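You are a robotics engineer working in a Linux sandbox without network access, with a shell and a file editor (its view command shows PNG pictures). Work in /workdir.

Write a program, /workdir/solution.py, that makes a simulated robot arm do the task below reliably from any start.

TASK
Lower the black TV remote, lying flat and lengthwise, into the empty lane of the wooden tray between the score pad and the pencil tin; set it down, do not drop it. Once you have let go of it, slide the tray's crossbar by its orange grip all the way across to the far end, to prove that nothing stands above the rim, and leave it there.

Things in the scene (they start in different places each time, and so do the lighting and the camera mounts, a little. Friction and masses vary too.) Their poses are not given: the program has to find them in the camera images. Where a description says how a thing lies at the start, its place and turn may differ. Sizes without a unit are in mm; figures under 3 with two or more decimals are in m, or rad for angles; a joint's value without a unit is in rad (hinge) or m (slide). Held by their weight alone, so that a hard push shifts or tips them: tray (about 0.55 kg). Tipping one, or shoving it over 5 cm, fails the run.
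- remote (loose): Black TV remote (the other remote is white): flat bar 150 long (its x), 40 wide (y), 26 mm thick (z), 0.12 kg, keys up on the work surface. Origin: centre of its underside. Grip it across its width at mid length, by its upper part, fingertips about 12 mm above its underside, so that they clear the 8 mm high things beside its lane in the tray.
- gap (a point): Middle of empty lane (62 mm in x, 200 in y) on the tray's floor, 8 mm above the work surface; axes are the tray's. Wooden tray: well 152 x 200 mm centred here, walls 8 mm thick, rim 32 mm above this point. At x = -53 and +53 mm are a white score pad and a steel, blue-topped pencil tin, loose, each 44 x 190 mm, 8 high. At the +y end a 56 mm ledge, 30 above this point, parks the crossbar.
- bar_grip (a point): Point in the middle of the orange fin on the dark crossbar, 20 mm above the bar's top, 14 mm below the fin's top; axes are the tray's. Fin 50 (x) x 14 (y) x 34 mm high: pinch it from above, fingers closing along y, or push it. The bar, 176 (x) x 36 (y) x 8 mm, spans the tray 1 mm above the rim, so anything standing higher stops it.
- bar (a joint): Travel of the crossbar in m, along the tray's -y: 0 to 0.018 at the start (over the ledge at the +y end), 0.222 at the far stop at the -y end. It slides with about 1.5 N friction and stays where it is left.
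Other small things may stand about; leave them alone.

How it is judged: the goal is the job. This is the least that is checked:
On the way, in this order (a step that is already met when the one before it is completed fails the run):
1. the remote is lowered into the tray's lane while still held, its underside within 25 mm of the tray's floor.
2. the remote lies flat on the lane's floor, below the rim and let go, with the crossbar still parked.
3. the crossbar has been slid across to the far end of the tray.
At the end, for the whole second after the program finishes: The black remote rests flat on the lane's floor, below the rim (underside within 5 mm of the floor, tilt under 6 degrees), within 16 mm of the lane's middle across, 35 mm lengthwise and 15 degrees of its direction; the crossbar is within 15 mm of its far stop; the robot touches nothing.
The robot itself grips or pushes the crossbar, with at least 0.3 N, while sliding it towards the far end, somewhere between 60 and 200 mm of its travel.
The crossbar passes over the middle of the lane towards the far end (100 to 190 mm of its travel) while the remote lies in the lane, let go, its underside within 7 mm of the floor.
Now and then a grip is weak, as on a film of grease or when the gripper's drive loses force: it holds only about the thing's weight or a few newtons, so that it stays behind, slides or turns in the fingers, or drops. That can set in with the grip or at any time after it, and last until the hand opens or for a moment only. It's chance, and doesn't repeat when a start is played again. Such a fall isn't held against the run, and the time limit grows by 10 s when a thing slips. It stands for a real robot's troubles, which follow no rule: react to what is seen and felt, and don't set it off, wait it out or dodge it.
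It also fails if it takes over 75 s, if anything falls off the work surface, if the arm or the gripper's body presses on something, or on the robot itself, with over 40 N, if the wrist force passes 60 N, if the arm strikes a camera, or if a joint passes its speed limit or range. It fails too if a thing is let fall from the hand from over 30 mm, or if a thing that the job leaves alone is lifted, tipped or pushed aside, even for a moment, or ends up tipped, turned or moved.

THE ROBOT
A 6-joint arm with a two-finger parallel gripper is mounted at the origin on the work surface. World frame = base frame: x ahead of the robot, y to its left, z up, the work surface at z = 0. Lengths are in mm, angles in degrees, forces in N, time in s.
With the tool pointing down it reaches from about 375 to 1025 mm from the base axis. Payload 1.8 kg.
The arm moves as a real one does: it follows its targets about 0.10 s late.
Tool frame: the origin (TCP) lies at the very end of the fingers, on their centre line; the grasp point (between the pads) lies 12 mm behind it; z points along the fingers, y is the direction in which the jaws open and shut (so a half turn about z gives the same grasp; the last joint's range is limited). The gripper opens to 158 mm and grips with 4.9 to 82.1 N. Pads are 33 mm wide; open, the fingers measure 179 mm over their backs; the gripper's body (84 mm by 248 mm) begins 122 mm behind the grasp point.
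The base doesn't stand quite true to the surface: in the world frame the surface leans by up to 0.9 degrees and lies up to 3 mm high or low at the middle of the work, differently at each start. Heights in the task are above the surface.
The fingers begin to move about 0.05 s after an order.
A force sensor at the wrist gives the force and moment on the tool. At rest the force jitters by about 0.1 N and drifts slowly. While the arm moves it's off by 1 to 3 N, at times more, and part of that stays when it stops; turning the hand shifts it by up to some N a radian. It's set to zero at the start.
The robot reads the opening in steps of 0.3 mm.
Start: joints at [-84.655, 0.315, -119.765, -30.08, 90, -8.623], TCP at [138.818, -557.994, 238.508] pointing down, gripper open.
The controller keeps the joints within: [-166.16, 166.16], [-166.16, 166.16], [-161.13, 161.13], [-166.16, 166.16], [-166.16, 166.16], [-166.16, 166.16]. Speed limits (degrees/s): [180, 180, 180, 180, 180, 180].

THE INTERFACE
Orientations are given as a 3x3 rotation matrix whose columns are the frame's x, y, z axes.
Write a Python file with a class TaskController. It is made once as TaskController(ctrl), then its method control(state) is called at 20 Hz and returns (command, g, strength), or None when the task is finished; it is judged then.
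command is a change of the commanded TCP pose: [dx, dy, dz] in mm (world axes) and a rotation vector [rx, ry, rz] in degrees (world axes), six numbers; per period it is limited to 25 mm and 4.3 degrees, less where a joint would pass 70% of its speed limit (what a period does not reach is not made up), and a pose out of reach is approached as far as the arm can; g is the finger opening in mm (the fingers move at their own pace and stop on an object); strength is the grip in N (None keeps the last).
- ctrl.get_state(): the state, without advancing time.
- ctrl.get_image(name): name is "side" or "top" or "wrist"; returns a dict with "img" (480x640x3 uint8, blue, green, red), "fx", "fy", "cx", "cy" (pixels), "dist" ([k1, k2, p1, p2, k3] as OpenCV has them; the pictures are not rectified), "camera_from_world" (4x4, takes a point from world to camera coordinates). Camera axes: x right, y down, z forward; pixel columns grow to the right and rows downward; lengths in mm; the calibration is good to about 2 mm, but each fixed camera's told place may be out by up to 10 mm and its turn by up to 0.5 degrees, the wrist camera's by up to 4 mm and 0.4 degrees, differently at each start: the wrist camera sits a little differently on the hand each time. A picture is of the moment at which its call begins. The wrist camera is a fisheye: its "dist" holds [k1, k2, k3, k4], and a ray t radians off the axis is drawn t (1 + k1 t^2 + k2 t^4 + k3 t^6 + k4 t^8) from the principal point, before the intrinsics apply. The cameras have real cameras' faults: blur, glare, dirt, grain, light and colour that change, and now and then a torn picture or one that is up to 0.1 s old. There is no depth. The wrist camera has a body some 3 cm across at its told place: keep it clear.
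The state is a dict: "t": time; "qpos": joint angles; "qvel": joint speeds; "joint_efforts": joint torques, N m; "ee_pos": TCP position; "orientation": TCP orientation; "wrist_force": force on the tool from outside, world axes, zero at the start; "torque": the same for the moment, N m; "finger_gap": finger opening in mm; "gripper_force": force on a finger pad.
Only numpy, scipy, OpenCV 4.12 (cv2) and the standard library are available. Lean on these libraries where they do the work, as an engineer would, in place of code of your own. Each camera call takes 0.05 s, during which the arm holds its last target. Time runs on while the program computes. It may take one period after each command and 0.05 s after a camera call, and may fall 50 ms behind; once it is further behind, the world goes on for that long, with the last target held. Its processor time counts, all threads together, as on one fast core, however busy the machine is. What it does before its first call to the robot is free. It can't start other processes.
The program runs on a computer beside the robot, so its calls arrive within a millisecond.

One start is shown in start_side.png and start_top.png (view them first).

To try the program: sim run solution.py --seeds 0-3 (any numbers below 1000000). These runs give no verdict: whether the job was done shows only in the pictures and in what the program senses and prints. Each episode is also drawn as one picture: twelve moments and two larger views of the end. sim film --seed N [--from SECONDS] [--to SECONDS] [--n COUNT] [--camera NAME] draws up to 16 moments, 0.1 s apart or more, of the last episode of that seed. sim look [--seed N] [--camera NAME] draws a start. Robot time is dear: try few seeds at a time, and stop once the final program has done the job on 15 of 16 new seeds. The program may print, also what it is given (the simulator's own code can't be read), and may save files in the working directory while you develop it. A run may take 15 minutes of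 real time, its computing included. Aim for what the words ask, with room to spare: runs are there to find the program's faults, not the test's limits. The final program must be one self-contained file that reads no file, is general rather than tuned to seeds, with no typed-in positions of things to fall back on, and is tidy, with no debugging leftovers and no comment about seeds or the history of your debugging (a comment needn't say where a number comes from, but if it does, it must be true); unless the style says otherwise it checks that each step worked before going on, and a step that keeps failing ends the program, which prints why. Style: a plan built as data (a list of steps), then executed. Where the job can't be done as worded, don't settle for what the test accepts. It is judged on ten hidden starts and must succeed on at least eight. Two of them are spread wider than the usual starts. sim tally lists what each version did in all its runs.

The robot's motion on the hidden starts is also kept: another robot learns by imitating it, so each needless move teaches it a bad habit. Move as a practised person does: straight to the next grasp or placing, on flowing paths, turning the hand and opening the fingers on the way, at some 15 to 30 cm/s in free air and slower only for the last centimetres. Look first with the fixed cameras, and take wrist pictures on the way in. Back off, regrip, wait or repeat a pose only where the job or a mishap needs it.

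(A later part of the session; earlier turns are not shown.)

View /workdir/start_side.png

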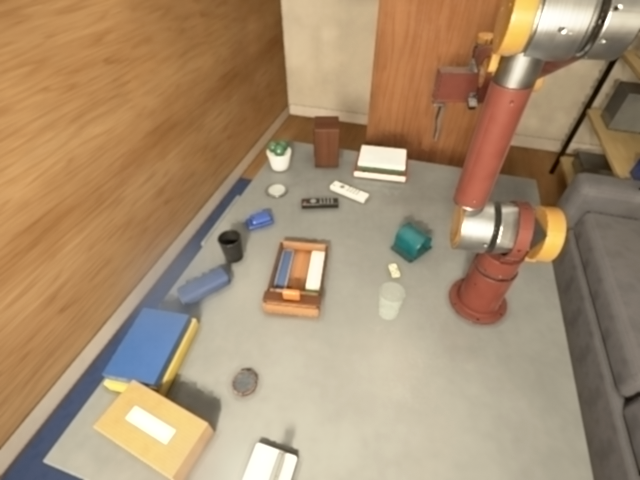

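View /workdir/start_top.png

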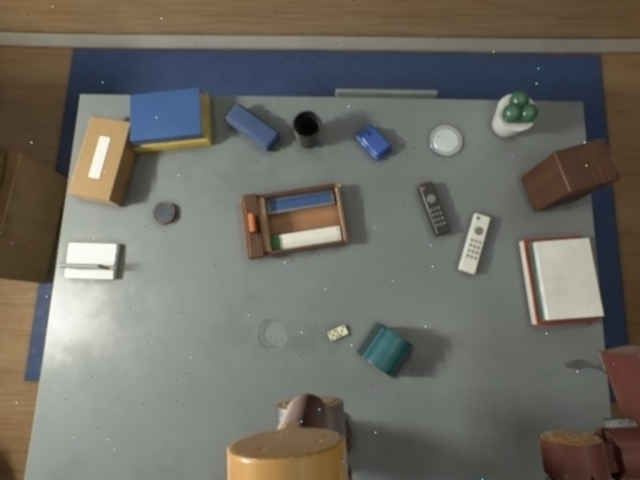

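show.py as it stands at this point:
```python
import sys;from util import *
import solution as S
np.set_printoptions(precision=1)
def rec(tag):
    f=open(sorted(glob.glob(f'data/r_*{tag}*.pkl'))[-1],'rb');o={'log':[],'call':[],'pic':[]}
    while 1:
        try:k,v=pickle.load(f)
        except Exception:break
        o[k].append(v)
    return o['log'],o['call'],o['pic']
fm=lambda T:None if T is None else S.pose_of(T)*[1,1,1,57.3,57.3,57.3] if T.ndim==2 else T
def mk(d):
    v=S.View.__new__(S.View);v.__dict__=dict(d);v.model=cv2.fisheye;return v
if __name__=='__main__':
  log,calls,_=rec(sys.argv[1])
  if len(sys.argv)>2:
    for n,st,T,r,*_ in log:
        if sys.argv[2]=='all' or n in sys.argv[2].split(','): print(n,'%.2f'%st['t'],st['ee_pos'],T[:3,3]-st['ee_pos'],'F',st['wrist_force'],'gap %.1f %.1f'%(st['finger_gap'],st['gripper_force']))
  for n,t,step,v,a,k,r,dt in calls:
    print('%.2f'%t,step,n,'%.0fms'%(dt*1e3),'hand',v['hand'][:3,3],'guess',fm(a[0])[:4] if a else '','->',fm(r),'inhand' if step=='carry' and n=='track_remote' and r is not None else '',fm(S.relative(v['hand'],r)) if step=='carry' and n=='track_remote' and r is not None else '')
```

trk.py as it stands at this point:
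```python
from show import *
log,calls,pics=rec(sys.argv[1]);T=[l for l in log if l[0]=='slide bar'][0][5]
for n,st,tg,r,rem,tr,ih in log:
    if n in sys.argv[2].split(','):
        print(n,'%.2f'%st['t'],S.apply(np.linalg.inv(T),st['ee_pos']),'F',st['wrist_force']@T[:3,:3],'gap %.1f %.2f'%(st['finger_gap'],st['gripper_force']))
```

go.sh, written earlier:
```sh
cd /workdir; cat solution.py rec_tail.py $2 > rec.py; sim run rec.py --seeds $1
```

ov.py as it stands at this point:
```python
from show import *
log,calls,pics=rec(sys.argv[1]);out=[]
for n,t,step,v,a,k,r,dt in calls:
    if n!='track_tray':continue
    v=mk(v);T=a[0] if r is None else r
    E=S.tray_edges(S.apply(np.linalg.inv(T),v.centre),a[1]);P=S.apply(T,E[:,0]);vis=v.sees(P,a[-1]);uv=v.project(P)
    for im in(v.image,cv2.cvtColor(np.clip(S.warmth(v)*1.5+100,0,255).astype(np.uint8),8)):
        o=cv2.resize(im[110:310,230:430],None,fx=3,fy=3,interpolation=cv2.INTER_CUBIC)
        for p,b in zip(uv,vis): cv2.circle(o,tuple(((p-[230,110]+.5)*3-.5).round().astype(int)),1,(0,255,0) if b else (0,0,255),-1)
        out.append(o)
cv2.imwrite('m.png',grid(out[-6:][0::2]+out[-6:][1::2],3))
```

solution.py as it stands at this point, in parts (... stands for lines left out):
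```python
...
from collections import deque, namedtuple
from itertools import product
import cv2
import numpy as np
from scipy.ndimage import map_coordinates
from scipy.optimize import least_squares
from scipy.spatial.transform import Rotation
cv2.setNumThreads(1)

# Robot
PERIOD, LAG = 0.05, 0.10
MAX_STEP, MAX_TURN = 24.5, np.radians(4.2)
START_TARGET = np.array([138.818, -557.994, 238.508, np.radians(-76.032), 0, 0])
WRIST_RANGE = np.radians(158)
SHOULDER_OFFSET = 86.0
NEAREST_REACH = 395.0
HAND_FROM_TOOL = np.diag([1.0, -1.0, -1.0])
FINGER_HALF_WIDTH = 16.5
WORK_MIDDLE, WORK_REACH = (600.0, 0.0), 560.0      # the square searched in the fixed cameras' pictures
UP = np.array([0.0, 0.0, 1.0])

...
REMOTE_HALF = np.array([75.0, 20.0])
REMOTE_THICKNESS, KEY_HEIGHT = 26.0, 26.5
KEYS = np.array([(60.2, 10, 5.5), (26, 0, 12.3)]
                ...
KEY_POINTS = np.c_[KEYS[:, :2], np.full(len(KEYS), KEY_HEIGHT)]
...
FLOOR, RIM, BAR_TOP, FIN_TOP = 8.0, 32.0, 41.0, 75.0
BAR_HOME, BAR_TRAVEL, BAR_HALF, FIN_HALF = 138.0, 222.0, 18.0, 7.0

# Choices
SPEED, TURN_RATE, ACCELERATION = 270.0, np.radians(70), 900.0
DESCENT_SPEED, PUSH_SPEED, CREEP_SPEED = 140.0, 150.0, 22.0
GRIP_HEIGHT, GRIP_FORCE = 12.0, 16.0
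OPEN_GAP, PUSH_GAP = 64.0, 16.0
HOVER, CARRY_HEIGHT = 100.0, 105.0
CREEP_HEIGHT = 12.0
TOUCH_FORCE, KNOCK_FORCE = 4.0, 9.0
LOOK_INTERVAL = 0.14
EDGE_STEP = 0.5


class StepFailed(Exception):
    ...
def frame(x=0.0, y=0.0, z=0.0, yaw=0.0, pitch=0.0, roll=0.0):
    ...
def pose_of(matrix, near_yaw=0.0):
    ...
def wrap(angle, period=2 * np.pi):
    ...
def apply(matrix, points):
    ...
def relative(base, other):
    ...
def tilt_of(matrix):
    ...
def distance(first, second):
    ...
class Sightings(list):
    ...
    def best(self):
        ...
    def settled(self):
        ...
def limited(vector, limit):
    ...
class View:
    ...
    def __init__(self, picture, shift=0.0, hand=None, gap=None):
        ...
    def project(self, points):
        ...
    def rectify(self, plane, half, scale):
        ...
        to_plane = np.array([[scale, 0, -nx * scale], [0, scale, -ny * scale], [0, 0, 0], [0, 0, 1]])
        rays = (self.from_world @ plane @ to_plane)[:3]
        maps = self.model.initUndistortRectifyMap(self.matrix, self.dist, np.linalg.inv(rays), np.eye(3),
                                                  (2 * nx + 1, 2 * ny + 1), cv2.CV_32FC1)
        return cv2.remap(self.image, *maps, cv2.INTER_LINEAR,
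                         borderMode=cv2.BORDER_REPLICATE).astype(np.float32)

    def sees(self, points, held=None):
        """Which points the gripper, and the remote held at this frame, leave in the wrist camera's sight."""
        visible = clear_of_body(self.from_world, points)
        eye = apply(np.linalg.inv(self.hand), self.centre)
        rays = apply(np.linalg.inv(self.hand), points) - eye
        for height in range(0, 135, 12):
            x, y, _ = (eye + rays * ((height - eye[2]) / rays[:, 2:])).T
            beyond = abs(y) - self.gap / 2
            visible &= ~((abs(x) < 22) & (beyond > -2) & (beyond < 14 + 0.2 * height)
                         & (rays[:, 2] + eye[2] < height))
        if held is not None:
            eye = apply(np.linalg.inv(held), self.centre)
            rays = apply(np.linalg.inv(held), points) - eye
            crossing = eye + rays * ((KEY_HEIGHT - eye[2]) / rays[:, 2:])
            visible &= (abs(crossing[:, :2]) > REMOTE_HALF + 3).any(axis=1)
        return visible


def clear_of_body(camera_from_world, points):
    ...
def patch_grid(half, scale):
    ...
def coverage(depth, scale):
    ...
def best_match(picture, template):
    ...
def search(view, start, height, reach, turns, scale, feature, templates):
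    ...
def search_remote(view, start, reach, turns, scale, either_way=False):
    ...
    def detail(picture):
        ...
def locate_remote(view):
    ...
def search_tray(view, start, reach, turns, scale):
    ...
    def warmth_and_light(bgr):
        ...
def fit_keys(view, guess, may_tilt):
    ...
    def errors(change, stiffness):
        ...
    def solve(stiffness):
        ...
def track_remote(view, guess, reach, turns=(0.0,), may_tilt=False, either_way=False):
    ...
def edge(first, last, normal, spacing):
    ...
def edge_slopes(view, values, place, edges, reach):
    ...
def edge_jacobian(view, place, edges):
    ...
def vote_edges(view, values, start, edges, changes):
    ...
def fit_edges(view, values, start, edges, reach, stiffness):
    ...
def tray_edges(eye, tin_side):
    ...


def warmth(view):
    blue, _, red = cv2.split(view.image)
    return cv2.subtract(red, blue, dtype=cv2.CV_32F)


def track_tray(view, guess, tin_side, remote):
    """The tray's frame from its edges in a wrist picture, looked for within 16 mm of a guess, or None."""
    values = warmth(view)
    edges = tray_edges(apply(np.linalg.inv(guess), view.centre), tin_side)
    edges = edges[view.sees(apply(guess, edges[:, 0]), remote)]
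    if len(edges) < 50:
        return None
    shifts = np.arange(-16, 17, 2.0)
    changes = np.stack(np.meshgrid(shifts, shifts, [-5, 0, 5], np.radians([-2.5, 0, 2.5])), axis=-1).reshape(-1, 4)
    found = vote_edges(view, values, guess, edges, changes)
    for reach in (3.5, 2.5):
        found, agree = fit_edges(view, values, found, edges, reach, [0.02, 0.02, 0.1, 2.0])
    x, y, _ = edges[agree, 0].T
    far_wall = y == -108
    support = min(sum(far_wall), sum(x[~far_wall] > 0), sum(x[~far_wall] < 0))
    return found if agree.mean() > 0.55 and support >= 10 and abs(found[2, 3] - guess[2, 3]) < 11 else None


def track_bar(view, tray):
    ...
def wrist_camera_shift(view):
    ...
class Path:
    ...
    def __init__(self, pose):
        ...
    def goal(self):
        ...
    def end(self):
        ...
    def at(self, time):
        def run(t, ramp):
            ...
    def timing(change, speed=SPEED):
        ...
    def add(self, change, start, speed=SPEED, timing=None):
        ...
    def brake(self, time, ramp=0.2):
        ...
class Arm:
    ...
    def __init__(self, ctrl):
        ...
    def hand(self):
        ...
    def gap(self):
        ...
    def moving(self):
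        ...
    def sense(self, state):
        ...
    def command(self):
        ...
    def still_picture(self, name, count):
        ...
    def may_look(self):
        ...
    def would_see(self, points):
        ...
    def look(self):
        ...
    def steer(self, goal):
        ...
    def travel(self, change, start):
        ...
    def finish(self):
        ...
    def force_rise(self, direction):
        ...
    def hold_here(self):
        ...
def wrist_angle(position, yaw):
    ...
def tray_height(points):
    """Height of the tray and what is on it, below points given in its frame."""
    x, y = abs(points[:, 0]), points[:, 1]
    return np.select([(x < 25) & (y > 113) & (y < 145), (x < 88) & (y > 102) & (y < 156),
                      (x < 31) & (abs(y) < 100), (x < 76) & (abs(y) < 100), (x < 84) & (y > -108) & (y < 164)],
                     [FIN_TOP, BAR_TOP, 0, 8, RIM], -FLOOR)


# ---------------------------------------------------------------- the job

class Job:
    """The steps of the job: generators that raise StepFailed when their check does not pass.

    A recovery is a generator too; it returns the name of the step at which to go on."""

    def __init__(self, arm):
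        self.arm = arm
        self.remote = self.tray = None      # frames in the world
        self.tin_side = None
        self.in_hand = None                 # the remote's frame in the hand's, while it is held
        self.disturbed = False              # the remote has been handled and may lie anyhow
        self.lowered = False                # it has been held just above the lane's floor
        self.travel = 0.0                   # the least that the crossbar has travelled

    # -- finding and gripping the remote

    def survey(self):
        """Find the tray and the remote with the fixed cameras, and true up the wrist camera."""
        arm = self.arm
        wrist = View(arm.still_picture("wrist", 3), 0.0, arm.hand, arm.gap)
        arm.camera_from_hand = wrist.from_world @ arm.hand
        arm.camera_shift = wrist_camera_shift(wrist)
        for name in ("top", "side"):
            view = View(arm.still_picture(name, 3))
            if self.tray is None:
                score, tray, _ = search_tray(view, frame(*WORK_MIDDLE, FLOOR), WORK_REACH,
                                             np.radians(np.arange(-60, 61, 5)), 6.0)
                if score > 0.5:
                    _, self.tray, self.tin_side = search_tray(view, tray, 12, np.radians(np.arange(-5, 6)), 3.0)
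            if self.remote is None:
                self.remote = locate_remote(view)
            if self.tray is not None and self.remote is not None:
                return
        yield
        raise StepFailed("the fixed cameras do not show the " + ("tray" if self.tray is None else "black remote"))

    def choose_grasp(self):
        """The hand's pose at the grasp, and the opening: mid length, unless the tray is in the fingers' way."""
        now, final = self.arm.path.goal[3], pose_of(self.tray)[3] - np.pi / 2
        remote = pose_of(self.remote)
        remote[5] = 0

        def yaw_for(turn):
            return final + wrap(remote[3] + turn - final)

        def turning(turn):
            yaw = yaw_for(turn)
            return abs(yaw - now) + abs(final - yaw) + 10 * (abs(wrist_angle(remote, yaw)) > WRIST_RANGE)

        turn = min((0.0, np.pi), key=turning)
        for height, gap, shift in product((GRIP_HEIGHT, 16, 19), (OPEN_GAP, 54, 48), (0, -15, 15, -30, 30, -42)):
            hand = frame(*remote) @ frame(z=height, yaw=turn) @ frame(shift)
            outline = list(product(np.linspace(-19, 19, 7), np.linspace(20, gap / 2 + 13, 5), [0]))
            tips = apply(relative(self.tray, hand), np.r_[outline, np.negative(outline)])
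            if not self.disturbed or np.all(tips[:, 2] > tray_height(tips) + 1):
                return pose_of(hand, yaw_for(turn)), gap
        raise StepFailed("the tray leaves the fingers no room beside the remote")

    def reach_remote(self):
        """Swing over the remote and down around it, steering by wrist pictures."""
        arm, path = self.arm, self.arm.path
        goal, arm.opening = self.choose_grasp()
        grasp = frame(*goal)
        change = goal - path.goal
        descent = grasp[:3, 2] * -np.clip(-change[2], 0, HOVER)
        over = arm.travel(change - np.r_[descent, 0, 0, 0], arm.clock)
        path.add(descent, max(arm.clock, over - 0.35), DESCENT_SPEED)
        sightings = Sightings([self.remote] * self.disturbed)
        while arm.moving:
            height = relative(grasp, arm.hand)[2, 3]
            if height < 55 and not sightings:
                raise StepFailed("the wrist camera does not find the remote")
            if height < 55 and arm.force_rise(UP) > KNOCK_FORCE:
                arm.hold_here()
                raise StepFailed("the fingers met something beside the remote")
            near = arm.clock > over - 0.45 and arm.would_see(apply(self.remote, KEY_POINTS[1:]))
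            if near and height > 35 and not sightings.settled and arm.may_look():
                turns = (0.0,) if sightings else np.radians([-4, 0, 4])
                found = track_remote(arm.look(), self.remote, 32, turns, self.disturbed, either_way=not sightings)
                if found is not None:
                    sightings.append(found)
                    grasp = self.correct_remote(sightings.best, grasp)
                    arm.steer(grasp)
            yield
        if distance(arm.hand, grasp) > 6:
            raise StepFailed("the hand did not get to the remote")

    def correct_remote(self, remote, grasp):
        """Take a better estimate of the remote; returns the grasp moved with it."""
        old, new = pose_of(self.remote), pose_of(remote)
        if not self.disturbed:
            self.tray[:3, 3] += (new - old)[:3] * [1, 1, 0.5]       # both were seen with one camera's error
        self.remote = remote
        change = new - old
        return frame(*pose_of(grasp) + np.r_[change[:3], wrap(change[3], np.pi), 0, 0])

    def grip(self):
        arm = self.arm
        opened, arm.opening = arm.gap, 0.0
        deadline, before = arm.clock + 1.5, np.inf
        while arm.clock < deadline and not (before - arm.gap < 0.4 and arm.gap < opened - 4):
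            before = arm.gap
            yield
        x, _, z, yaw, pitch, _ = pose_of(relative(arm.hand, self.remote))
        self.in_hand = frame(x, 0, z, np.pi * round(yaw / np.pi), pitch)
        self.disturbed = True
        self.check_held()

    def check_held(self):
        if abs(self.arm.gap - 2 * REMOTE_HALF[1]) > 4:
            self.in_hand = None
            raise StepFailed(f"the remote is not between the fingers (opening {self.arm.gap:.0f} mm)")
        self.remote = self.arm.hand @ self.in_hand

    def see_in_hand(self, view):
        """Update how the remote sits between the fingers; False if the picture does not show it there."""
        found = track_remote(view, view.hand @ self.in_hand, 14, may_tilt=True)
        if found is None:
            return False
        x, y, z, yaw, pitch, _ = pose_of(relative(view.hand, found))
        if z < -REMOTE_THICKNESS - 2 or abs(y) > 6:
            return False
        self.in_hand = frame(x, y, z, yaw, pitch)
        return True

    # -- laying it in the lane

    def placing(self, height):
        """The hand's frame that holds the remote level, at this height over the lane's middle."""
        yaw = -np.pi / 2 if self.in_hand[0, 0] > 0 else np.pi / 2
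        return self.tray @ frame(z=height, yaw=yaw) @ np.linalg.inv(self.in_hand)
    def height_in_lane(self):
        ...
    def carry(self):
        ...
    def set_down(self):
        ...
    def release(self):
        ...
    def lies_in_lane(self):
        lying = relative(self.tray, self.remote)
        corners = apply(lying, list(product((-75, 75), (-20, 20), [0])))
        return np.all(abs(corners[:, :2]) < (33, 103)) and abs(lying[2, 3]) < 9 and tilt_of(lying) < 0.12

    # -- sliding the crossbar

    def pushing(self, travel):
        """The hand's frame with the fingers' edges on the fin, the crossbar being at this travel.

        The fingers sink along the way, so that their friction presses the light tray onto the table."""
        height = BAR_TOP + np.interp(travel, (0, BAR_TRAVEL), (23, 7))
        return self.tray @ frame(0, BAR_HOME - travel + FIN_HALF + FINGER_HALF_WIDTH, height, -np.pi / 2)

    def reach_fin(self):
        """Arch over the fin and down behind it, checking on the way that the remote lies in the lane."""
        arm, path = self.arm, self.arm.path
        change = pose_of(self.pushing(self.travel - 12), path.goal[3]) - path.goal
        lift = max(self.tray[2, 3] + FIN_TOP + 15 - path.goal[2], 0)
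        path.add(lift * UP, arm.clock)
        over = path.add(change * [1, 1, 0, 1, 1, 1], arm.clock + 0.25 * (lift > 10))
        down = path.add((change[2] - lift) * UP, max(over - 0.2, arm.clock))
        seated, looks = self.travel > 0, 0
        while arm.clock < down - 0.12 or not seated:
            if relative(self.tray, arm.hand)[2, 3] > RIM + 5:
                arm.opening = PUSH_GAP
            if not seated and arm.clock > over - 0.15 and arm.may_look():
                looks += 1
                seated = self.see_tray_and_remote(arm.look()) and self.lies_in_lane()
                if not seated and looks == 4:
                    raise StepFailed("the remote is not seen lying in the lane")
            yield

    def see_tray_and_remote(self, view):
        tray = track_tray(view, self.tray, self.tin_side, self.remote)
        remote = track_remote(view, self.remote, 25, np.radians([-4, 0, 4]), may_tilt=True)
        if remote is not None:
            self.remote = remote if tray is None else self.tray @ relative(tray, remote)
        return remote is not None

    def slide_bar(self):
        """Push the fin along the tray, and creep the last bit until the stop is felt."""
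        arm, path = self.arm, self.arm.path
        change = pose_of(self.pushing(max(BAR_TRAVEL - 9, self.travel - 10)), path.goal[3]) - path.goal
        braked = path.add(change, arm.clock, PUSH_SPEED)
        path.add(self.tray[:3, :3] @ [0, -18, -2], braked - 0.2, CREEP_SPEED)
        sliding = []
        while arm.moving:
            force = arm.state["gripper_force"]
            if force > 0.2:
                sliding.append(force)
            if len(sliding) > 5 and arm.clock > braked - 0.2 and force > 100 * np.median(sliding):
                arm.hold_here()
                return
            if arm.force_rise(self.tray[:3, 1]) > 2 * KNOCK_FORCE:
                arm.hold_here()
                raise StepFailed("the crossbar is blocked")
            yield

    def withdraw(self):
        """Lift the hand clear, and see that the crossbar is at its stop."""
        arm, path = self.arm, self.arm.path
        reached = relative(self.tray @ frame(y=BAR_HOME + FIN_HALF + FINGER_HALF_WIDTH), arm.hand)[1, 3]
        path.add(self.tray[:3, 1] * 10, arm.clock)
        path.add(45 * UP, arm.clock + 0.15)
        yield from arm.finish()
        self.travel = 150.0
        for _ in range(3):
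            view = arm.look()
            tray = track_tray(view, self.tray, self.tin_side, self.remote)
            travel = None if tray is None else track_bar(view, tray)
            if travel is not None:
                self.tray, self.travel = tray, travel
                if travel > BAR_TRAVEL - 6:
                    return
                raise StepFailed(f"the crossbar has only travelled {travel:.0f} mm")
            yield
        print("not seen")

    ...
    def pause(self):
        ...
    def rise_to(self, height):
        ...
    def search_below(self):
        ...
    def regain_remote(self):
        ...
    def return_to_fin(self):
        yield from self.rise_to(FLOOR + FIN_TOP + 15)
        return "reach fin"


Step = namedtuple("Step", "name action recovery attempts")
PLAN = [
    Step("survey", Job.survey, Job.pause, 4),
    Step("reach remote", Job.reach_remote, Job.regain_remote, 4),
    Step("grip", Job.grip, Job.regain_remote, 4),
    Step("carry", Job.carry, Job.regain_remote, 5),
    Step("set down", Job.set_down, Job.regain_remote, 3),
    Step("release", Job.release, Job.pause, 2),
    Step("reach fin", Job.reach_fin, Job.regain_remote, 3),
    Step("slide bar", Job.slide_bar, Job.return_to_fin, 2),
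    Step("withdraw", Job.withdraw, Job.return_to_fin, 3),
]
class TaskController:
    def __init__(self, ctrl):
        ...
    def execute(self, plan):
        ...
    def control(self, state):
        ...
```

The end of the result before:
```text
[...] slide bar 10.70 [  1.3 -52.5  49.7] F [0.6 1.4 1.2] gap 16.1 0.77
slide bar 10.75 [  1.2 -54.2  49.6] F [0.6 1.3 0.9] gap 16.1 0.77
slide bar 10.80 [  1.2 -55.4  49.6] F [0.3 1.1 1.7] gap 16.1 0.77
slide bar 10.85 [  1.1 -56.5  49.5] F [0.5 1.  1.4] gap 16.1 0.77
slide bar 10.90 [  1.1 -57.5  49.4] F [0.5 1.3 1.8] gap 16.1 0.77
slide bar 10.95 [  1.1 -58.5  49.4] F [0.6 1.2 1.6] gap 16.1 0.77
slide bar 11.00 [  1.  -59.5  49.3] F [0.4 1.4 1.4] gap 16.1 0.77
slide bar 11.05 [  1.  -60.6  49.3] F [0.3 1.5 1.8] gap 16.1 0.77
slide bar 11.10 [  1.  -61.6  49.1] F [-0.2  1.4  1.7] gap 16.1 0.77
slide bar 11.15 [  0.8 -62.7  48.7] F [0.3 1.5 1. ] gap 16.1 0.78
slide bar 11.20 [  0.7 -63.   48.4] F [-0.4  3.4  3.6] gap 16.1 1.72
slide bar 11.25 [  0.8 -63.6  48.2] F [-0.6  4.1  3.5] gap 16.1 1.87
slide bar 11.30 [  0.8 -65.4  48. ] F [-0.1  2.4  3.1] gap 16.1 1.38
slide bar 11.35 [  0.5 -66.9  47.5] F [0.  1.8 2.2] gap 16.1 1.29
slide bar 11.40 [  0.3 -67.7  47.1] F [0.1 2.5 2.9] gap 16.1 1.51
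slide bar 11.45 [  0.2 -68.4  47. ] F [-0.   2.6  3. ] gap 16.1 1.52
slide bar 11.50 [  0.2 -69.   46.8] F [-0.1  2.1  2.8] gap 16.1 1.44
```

```bash
cd /workdir; python3 - <<'E'
from show import *
from scipy.optimize import least_squares
Q=[];P=[]
for t in '19993 19994 19997 19998'.split():
    for l in rec(t)[0]:
        s=l[1];Q.append(s['qpos']);P.append(np.r_[s['ee_pos'],s['orientation'][:,2]])
Q=np.radians(Q);P=np.array(P)
def res(x):
    w=P[:,:3]-P[:,3:]*x[4];r=w[:,0]*np.cos(Q[:,0])+w[:,1]*np.sin(Q[:,0]);a=Q[:,1];b=a-Q[:,2];c=b+Q[:,3]
    return np.r_[x[0]*np.sin(a)+x[1]*np.sin(b)+x[3]*np.sin(c)-r,x[2]+x[0]*np.cos(a)+x[1]*np.cos(b)+x[3]*np.cos(c)-w[:,2]]
s=least_squares(res,[500,500,150,100,330]);print(s.x,abs(s.fun).max());x=s.x
for r in(330,350,375,400):
  for z in(10,50,110):
    d=np.hypot(np.sqrt(r*r-86**2)-x[3],z+x[4]-x[2]);print(r,z,np.degrees(np.arccos((d*d-x[0]**2-x[1]**2)/2/x[0]/x[1])).round(1),end=' | ')
  print()
out=[]
for tag,tt in(('19993',12.51),('19993',12.61),('19997',5.8),('19997',6.2)):
  for n,t,step,v,a,k,r,dt in rec(tag)[1]:
    if n=='track_tray' and abs(t-tt)<.02:
        v=mk(v);T=a[0] if r is None else r
        E=S.tray_edges(S.apply(np.linalg.inv(T),v.centre),a[1]);Pp=S.apply(T,E[:,0]);vis=v.sees(Pp,a[-1]);uv=v.project(Pp)
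        o=cv2.resize(v.image[110:310,230:430],None,fx=4,fy=4,interpolation=cv2.INTER_CUBIC)
        for p,b in zip(uv,vis): cv2.circle(o,tuple(((p-[230,110]+.5)*4-.5).round().astype(int)),2,(0,255,0) if b else (0,0,255),-1)
        out.append(o)
cv2.imwrite('m.png',grid(out,2))
E
for t in 19994 19998; do python3 trk.py $t "slide bar" | awk 'NR%2'; done
```

View /workdir/m.png

```text
[451.7 423.  304.1 200.  305.3] 4.547473508864641e-13
330 10 164.8 | 330 50 163.4 | 330 110 158.9 | 
350 10 162.0 | 350 50 160.8 | 350 110 156.8 | 
375 10 158.5 | 375 50 157.5 | 375 110 154.0 | 
400 10 155.1 | 400 50 154.2 | 400 110 151.0 | 
slide bar 8.85 [  1.2 173.   73.8] F [ 0.6 -0.3 -0. ] gap 16.1 0.00
slide bar 8.95 [  0.7 173.1  65.7] F [-0.6  0.2 -1.5] gap 16.1 0.00
slide bar 9.05 [ -1.1 172.1  63.3] F [-0.4  0.5 -0.1] gap 16.1 0.00
slide bar 9.15 [ -2.1 164.   60.8] F [-0.3  1.1  0.2] gap 16.1 0.00
slide bar 9.25 [ -2.9 148.5  59.1] F [-0.3  0.5 -0.2] gap 16.1 0.00
slide bar 9.35 [ -2.5 134.4  59.4] F [-2.9  1.1  0.4] gap 16.1 0.91
slide bar 9.45 [ -1.3 118.5  59.4] F [-2.7  2.1  0.3] gap 16.1 0.91
slide bar 9.55 [ -0.4 103.2  59.2] F [-1.7  2.3  1.3] gap 16.1 0.91
slide bar 9.65 [ 0.4 87.5 58.6] F [-1.2  1.1  1.4] gap 16.1 0.91
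slide bar 9.75 [ 1.  72.1 57.9] F [-1.   1.7  2.5] gap 16.1 0.91
slide bar 9.85 [ 1.2 56.9 56.9] F [-0.5  1.5  2.4] gap 16.1 0.91
slide bar 9.95 [ 1.1 41.8 55.8] F [-0.3  1.7  1.4] gap 16.1 0.90
slide bar 10.05 [ 0.8 26.8 54.6] F [0.8 2.2 2.6] gap 16.1 0.90
slide bar 10.15 [ 0.5 11.8 53.3] F [-0.   1.5  2.7] gap 16.1 0.90
slide bar 10.25 [ 0.3 -3.1 52.2] F [0.1 1.7 2.5] gap 16.1 0.90
slide bar 10.35 [  0.2 -18.1  51.1] F [0.1 1.3 2.2] gap 16.1 0.90
slide bar 10.45 [  0.1 -33.   50. ] F [-0.3  1.5  2.8] gap 16.1 0.89
slide bar 10.55 [  0.  -45.7  49. ] F [-0.1 -0.1  1.2] gap 16.1 0.82
slide bar 10.65 [ -0.  -52.7  48.4] F [-0.2  0.6  1.4] gap 16.1 0.77
slide bar 10.75 [ -0.  -55.4  48.2] F [-0.5  1.6  1.5] gap 16.1 0.77
slide bar 10.85 [ -0.  -57.4  48. ] F [-0.9  1.8  1.8] gap 16.1 0.77
slide bar 10.95 [ -0.  -59.5  47.8] F [-0.4  1.8  1.9] gap 16.1 0.78
slide bar 11.05 [  0.  -60.9  47.6] F [-1.6  3.   3.5] gap 16.1 1.66
slide bar 11.15 [  0.3 -62.5  47.6] F [-0.3  3.8  2.4] gap 16.1 1.90
slide bar 11.25 [  0.6 -64.8  47.6] F [-0.6  3.9  4.1] gap 16.1 1.99
slide bar 11.35 [  0.8 -67.   47.5] F [-0.3  4.4  4.4] gap 16.1 2.06
slide bar 11.45 [  0.5 -69.2  47.1] F [0.1 2.8 3.3] gap 16.1 1.72
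slide bar 8.96 [  2.  173.   75.2] F [ 1.7 -0.3  0.2] gap 16.1 0.00
slide bar 9.06 [  0.5 173.1  65.8] F [ 0.1  0.8 -1.9] gap 16.1 0.00
slide bar 9.16 [ -0.9 172.6  63.1] F [-0.3  1.3 -0.7] gap 16.1 0.00
slide bar 9.26 [  0.1 164.2  62.5] F [0.2 1.3 0.5] gap 16.1 0.00
slide bar 9.36 [ -2.  149.3  59.1] F [-1.   0.5 -0.2] gap 16.1 0.47
slide bar 9.46 [ -1.4 134.4  59. ] F [-1.6  1.8  0.4] gap 16.1 0.96
slide bar 9.56 [ -0.7 118.3  59. ] F [-1.3  0.7  1.8] gap 16.1 0.89
slide bar 9.66 [ -0.1 102.5  58.7] F [-1.6  1.5  1.3] gap 16.1 0.90
slide bar 9.76 [ 0.3 87.  58.2] F [-0.8  2.   1.9] gap 16.1 0.90
slide bar 9.86 [ 0.7 71.7 57.5] F [-0.6  1.4  1.5] gap 16.1 0.90
slide bar 9.96 [ 0.8 56.7 56.7] F [-0.3  1.2  0.9] gap 16.1 0.90
slide bar 10.06 [ 0.8 41.7 56.1] F [-0.2  2.4  1.2] gap 16.1 0.90
slide bar 10.16 [ 0.9 26.7 55.8] F [-0.6  1.7  0.7] gap 16.1 0.90
slide bar 10.26 [ 1.1 11.7 55.5] F [-0.6  1.   2.2] gap 16.1 0.89
slide bar 10.36 [ 1.2 -3.3 54.2] F [-0.3  1.3  1.5] gap 16.1 0.90
slide bar 10.46 [  0.3 -18.   52. ] F [-0.5  1.4  1.2] gap 16.1 0.90
slide bar 10.56 [ -1.3 -32.6  49.5] F [0.7 2.  1.3] gap 16.1 0.88
slide bar 10.66 [ -3.  -44.9  47.3] F [-0.3  0.6  0.1] gap 16.1 0.82
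slide bar 10.76 [ -3.  -52.2  46.7] F [-1.1  0.7  0.2] gap 16.1 0.75
slide bar 10.86 [ -2.6 -54.9  46.5] F [-1.3  1.7 -0.2] gap 16.1 0.77
slide bar 10.96 [ -1.9 -56.9  46.6] F [-1.   1.6 -1.5] gap 16.1 0.77
slide bar 11.06 [ -1.2 -59.2  46.9] F [-1.1  1.7 -1.1] gap 16.1 0.77
slide bar 11.16 [ -0.6 -61.5  47. ] F [-0.7  1.6 -1.8] gap 16.1 0.77
slide bar 11.26 [ -0.4 -63.9  47. ] F [-0.9  1.5 -1.3] gap 16.1 0.77
slide bar 11.36 [  0.  -65.8  47. ] F [-0.4  2.3 -1.2] gap 16.1 1.00
slide bar 11.46 [  0.2 -68.4  47. ] F [-0.7  1.2 -1.1] gap 16.1 0.84
slide bar 11.56 [  0.3 -69.5  46.9] F [-0.5  1.6 -0.6] gap 16.1 0.92
```

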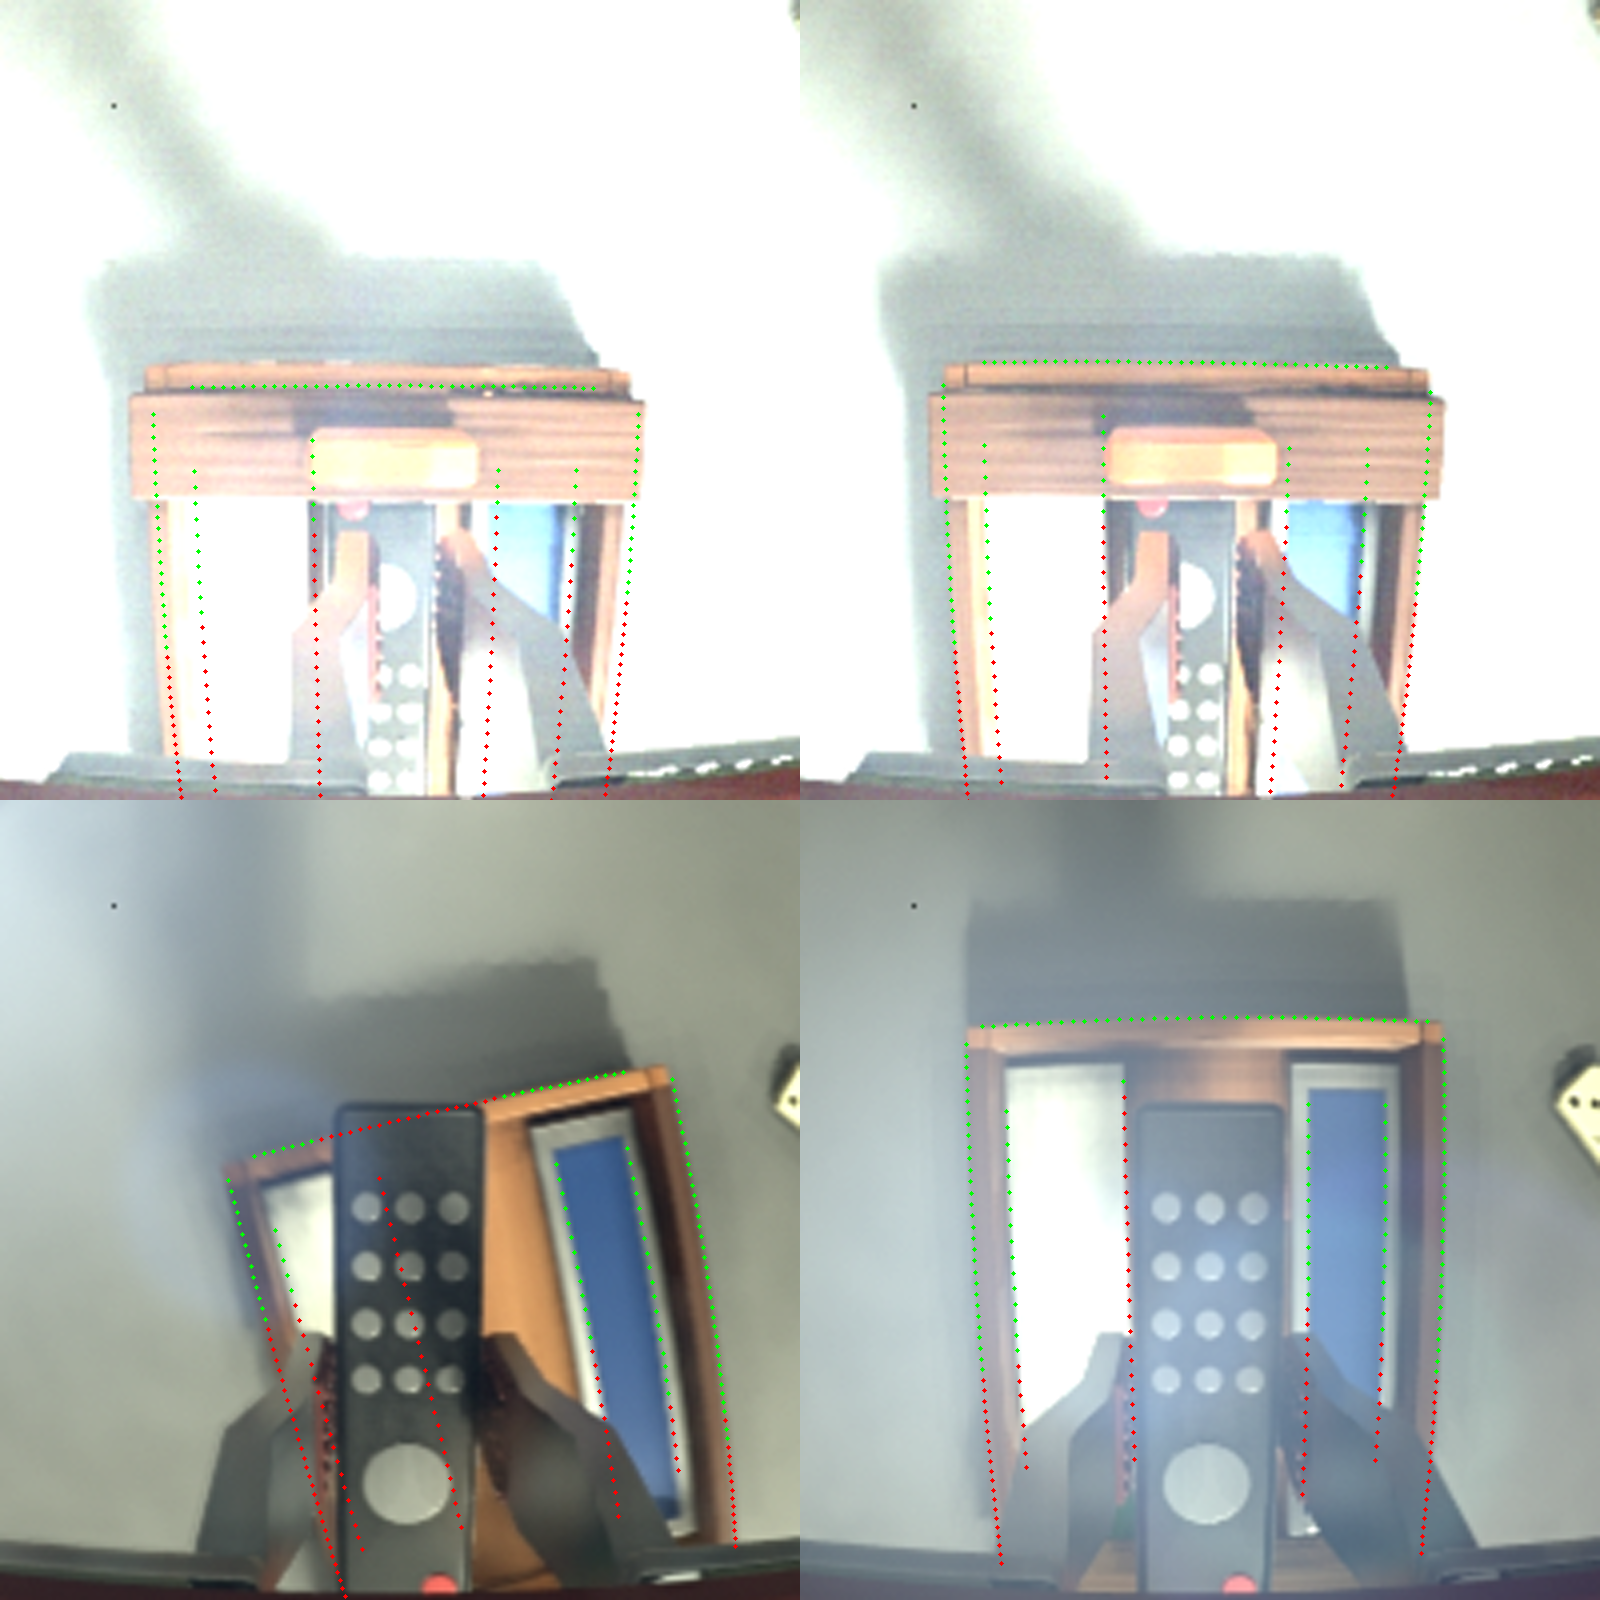

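```bash
cd /workdir; python3 - <<'E'
s=open('solution.py').read()
def between(a,b,new):
    global s
    i=s.index(a);j=s.index(b,i) if b else len(s);s=s[:i]+new+s[j:]
def rep(a,b):
    global s
    assert a in s,a;s=s.replace(a,b)
rep('''    def sees(self, points, held=None):
        """Which points the gripper, and the remote held at this frame, leave in the wrist camera's sight."""''','''    def sees(self, points, covers=()):
        """Which points the gripper leaves in the wrist camera's sight; covers are (frame, half size) plates."""''')
between('        if held is not None:','        return visible','''        for plate, half in covers:
            eye = apply(np.linalg.inv(plate), self.centre)
            rays = apply(np.linalg.inv(plate), points) - eye
            crossing = eye - rays * (eye[2] / rays[:, 2:])
            visible &= (abs(crossing[:, :2]) > np.add(half, 3)).any(axis=1)
''')
rep("def track_tray(view, guess, tin_side, remote):","def track_tray(view, guess, tin_side, remote, travel=0.0):")
rep("    edges = edges[view.sees(apply(guess, edges[:, 0]), remote)]\n","""    covers = [(remote @ frame(z=KEY_HEIGHT), REMOTE_HALF),
              (guess @ frame(0, BAR_HOME - travel, BAR_TOP), (88, BAR_HALF))]
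    edges = edges[view.sees(apply(guess, edges[:, 0]), covers)]
""")
rep("support >= 10","support >= 8")
between("        x, y, z, yaw, pitch, _ = pose_of(relative(view.hand, found))","    # -- laying","""        x, y, z, yaw, pitch, _ = pose_of(relative(view.hand, found))
        if z < -REMOTE_THICKNESS - 2 or abs(y) > 6:
            return False
        slipped = abs(z - self.in_hand[2, 3]) > 4
        self.in_hand = frame(x, y, z if slipped else (z + self.in_hand[2, 3]) / 2, yaw, pitch)
        return True

""")
between("    def pushing(self","    def reach_fin",'''    def pushing(self, travel):
        """The hand's frame with the fingers' edges on the fin, the crossbar being at this travel.

        The tray slides hardly less easily than the bar. So the hand leans into the push and the
        fingers sink along the way: both press the tray onto the table."""
        fin_edge = self.tray @ frame(0, BAR_HOME - travel + FIN_HALF, FIN_TOP, -np.pi / 2, self.lean)
        return fin_edge @ frame(-FINGER_HALF_WIDTH, 0, -np.interp(travel, (0, BAR_TRAVEL), (11, 28)))

    def choose_lean(self):
        """Lean as far as leaves the elbow room all along the push."""
        for self.lean in np.radians([20, 15, 10, 5, 0]):
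            wrists = [apply(self.pushing(travel), WRIST_HEIGHT * UP) for travel in np.linspace(0, BAR_TRAVEL, 7)]
            if min(np.hypot(x, y) for x, y, _ in wrists) > NEAREST_REACH - 20:
                return

''')
rep("        self.travel = 0.0                   # the least that the crossbar has travelled\n","        self.travel = 0.0                   # the least that the crossbar has travelled\n        self.lean = 0.0                     # of the hand while it pushes the crossbar\n")
rep("SHOULDER_OFFSET = 86.0","SHOULDER_OFFSET, WRIST_HEIGHT = 86.0, 305.0")
rep("""        change = pose_of(self.pushing(self.travel - 12), path.goal[3]) - path.goal
        lift = max(self.tray[2, 3] + FIN_TOP + 15 - path.goal[2], 0)""","""        self.choose_lean()
        change = pose_of(self.pushing(self.travel - 14), path.goal[3]) - path.goal
        lift = max(self.tray[2, 3] + FIN_TOP + 20 - path.goal[2], 0)""")
rep("self.rise_to(FLOOR + FIN_TOP + 15)","self.rise_to(FLOOR + FIN_TOP + 20)")
rep("force > 100 * np.median(sliding)","force > 3 * np.median(sliding)")
rep("""        reached = relative(self.tray @ frame(y=BAR_HOME + FIN_HALF + FINGER_HALF_WIDTH), arm.hand)[1, 3]
""","")
rep("tray = track_tray(view, self.tray, self.tin_side, self.remote)\n            travel","tray = track_tray(view, self.tray, self.tin_side, self.remote, BAR_TRAVEL)\n            travel")
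rep("CREEP_HEIGHT = 12.0","CREEP_HEIGHT = 11.0")
open('solution.py','w').write(s)
s=open('ov.py').read().replace("v.sees(P,a[-1])","v.sees(P,[(a[2]@S.frame(z=26),(75,20)),(T@S.frame(0,138-(a[3] if len(a)>3 else 0),41),(88,18))])");open('ov.py','w').write(s)
E
bash go.sh 0,3,4,5 > out.txt || true; cat out.txt
```

```text
seed 0: ran (13.91 s, 0.56 s of it while the program computed)
  peaks (forces smoothed over 0.04 s; joint_speed as a share of its limit): {'wrist_N': 10.36, 'joint_speed': 0.29}
  printed:
    rec 222745_24792
    Done.
seed 3: ran (13.79 s, 0.54 s of it while the program computed)
  peaks (forces smoothed over 0.04 s; joint_speed as a share of its limit): {'wrist_N': 6.94, 'joint_speed': 0.31}
  printed:
    rec 222745_24793
    Done.
seed 4: ran (13.95 s, 0.55 s of it while the program computed)
  peaks (forces smoothed over 0.04 s; joint_speed as a share of its limit): {'wrist_N': 14.79, 'joint_speed': 0.33}
  printed:
    rec 222745_24791
    Done.
seed 5: ran (13.79 s, 0.54 s of it while the program computed)
  peaks (forces smoothed over 0.04 s; joint_speed as a share of its limit): {'wrist_N': 10.53, 'joint_speed': 0.49}
  printed:
    rec 222745_24794
    Done.
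seed 0 drawn, picture: /workdir/pics/film_36_0.png
seed 3 drawn, picture: /workdir/pics/film_36_3.png
seed 4 drawn, picture: /workdir/pics/film_36_4.png
seed 5 drawn, picture: /workdir/pics/film_36_5.png
4 run
```

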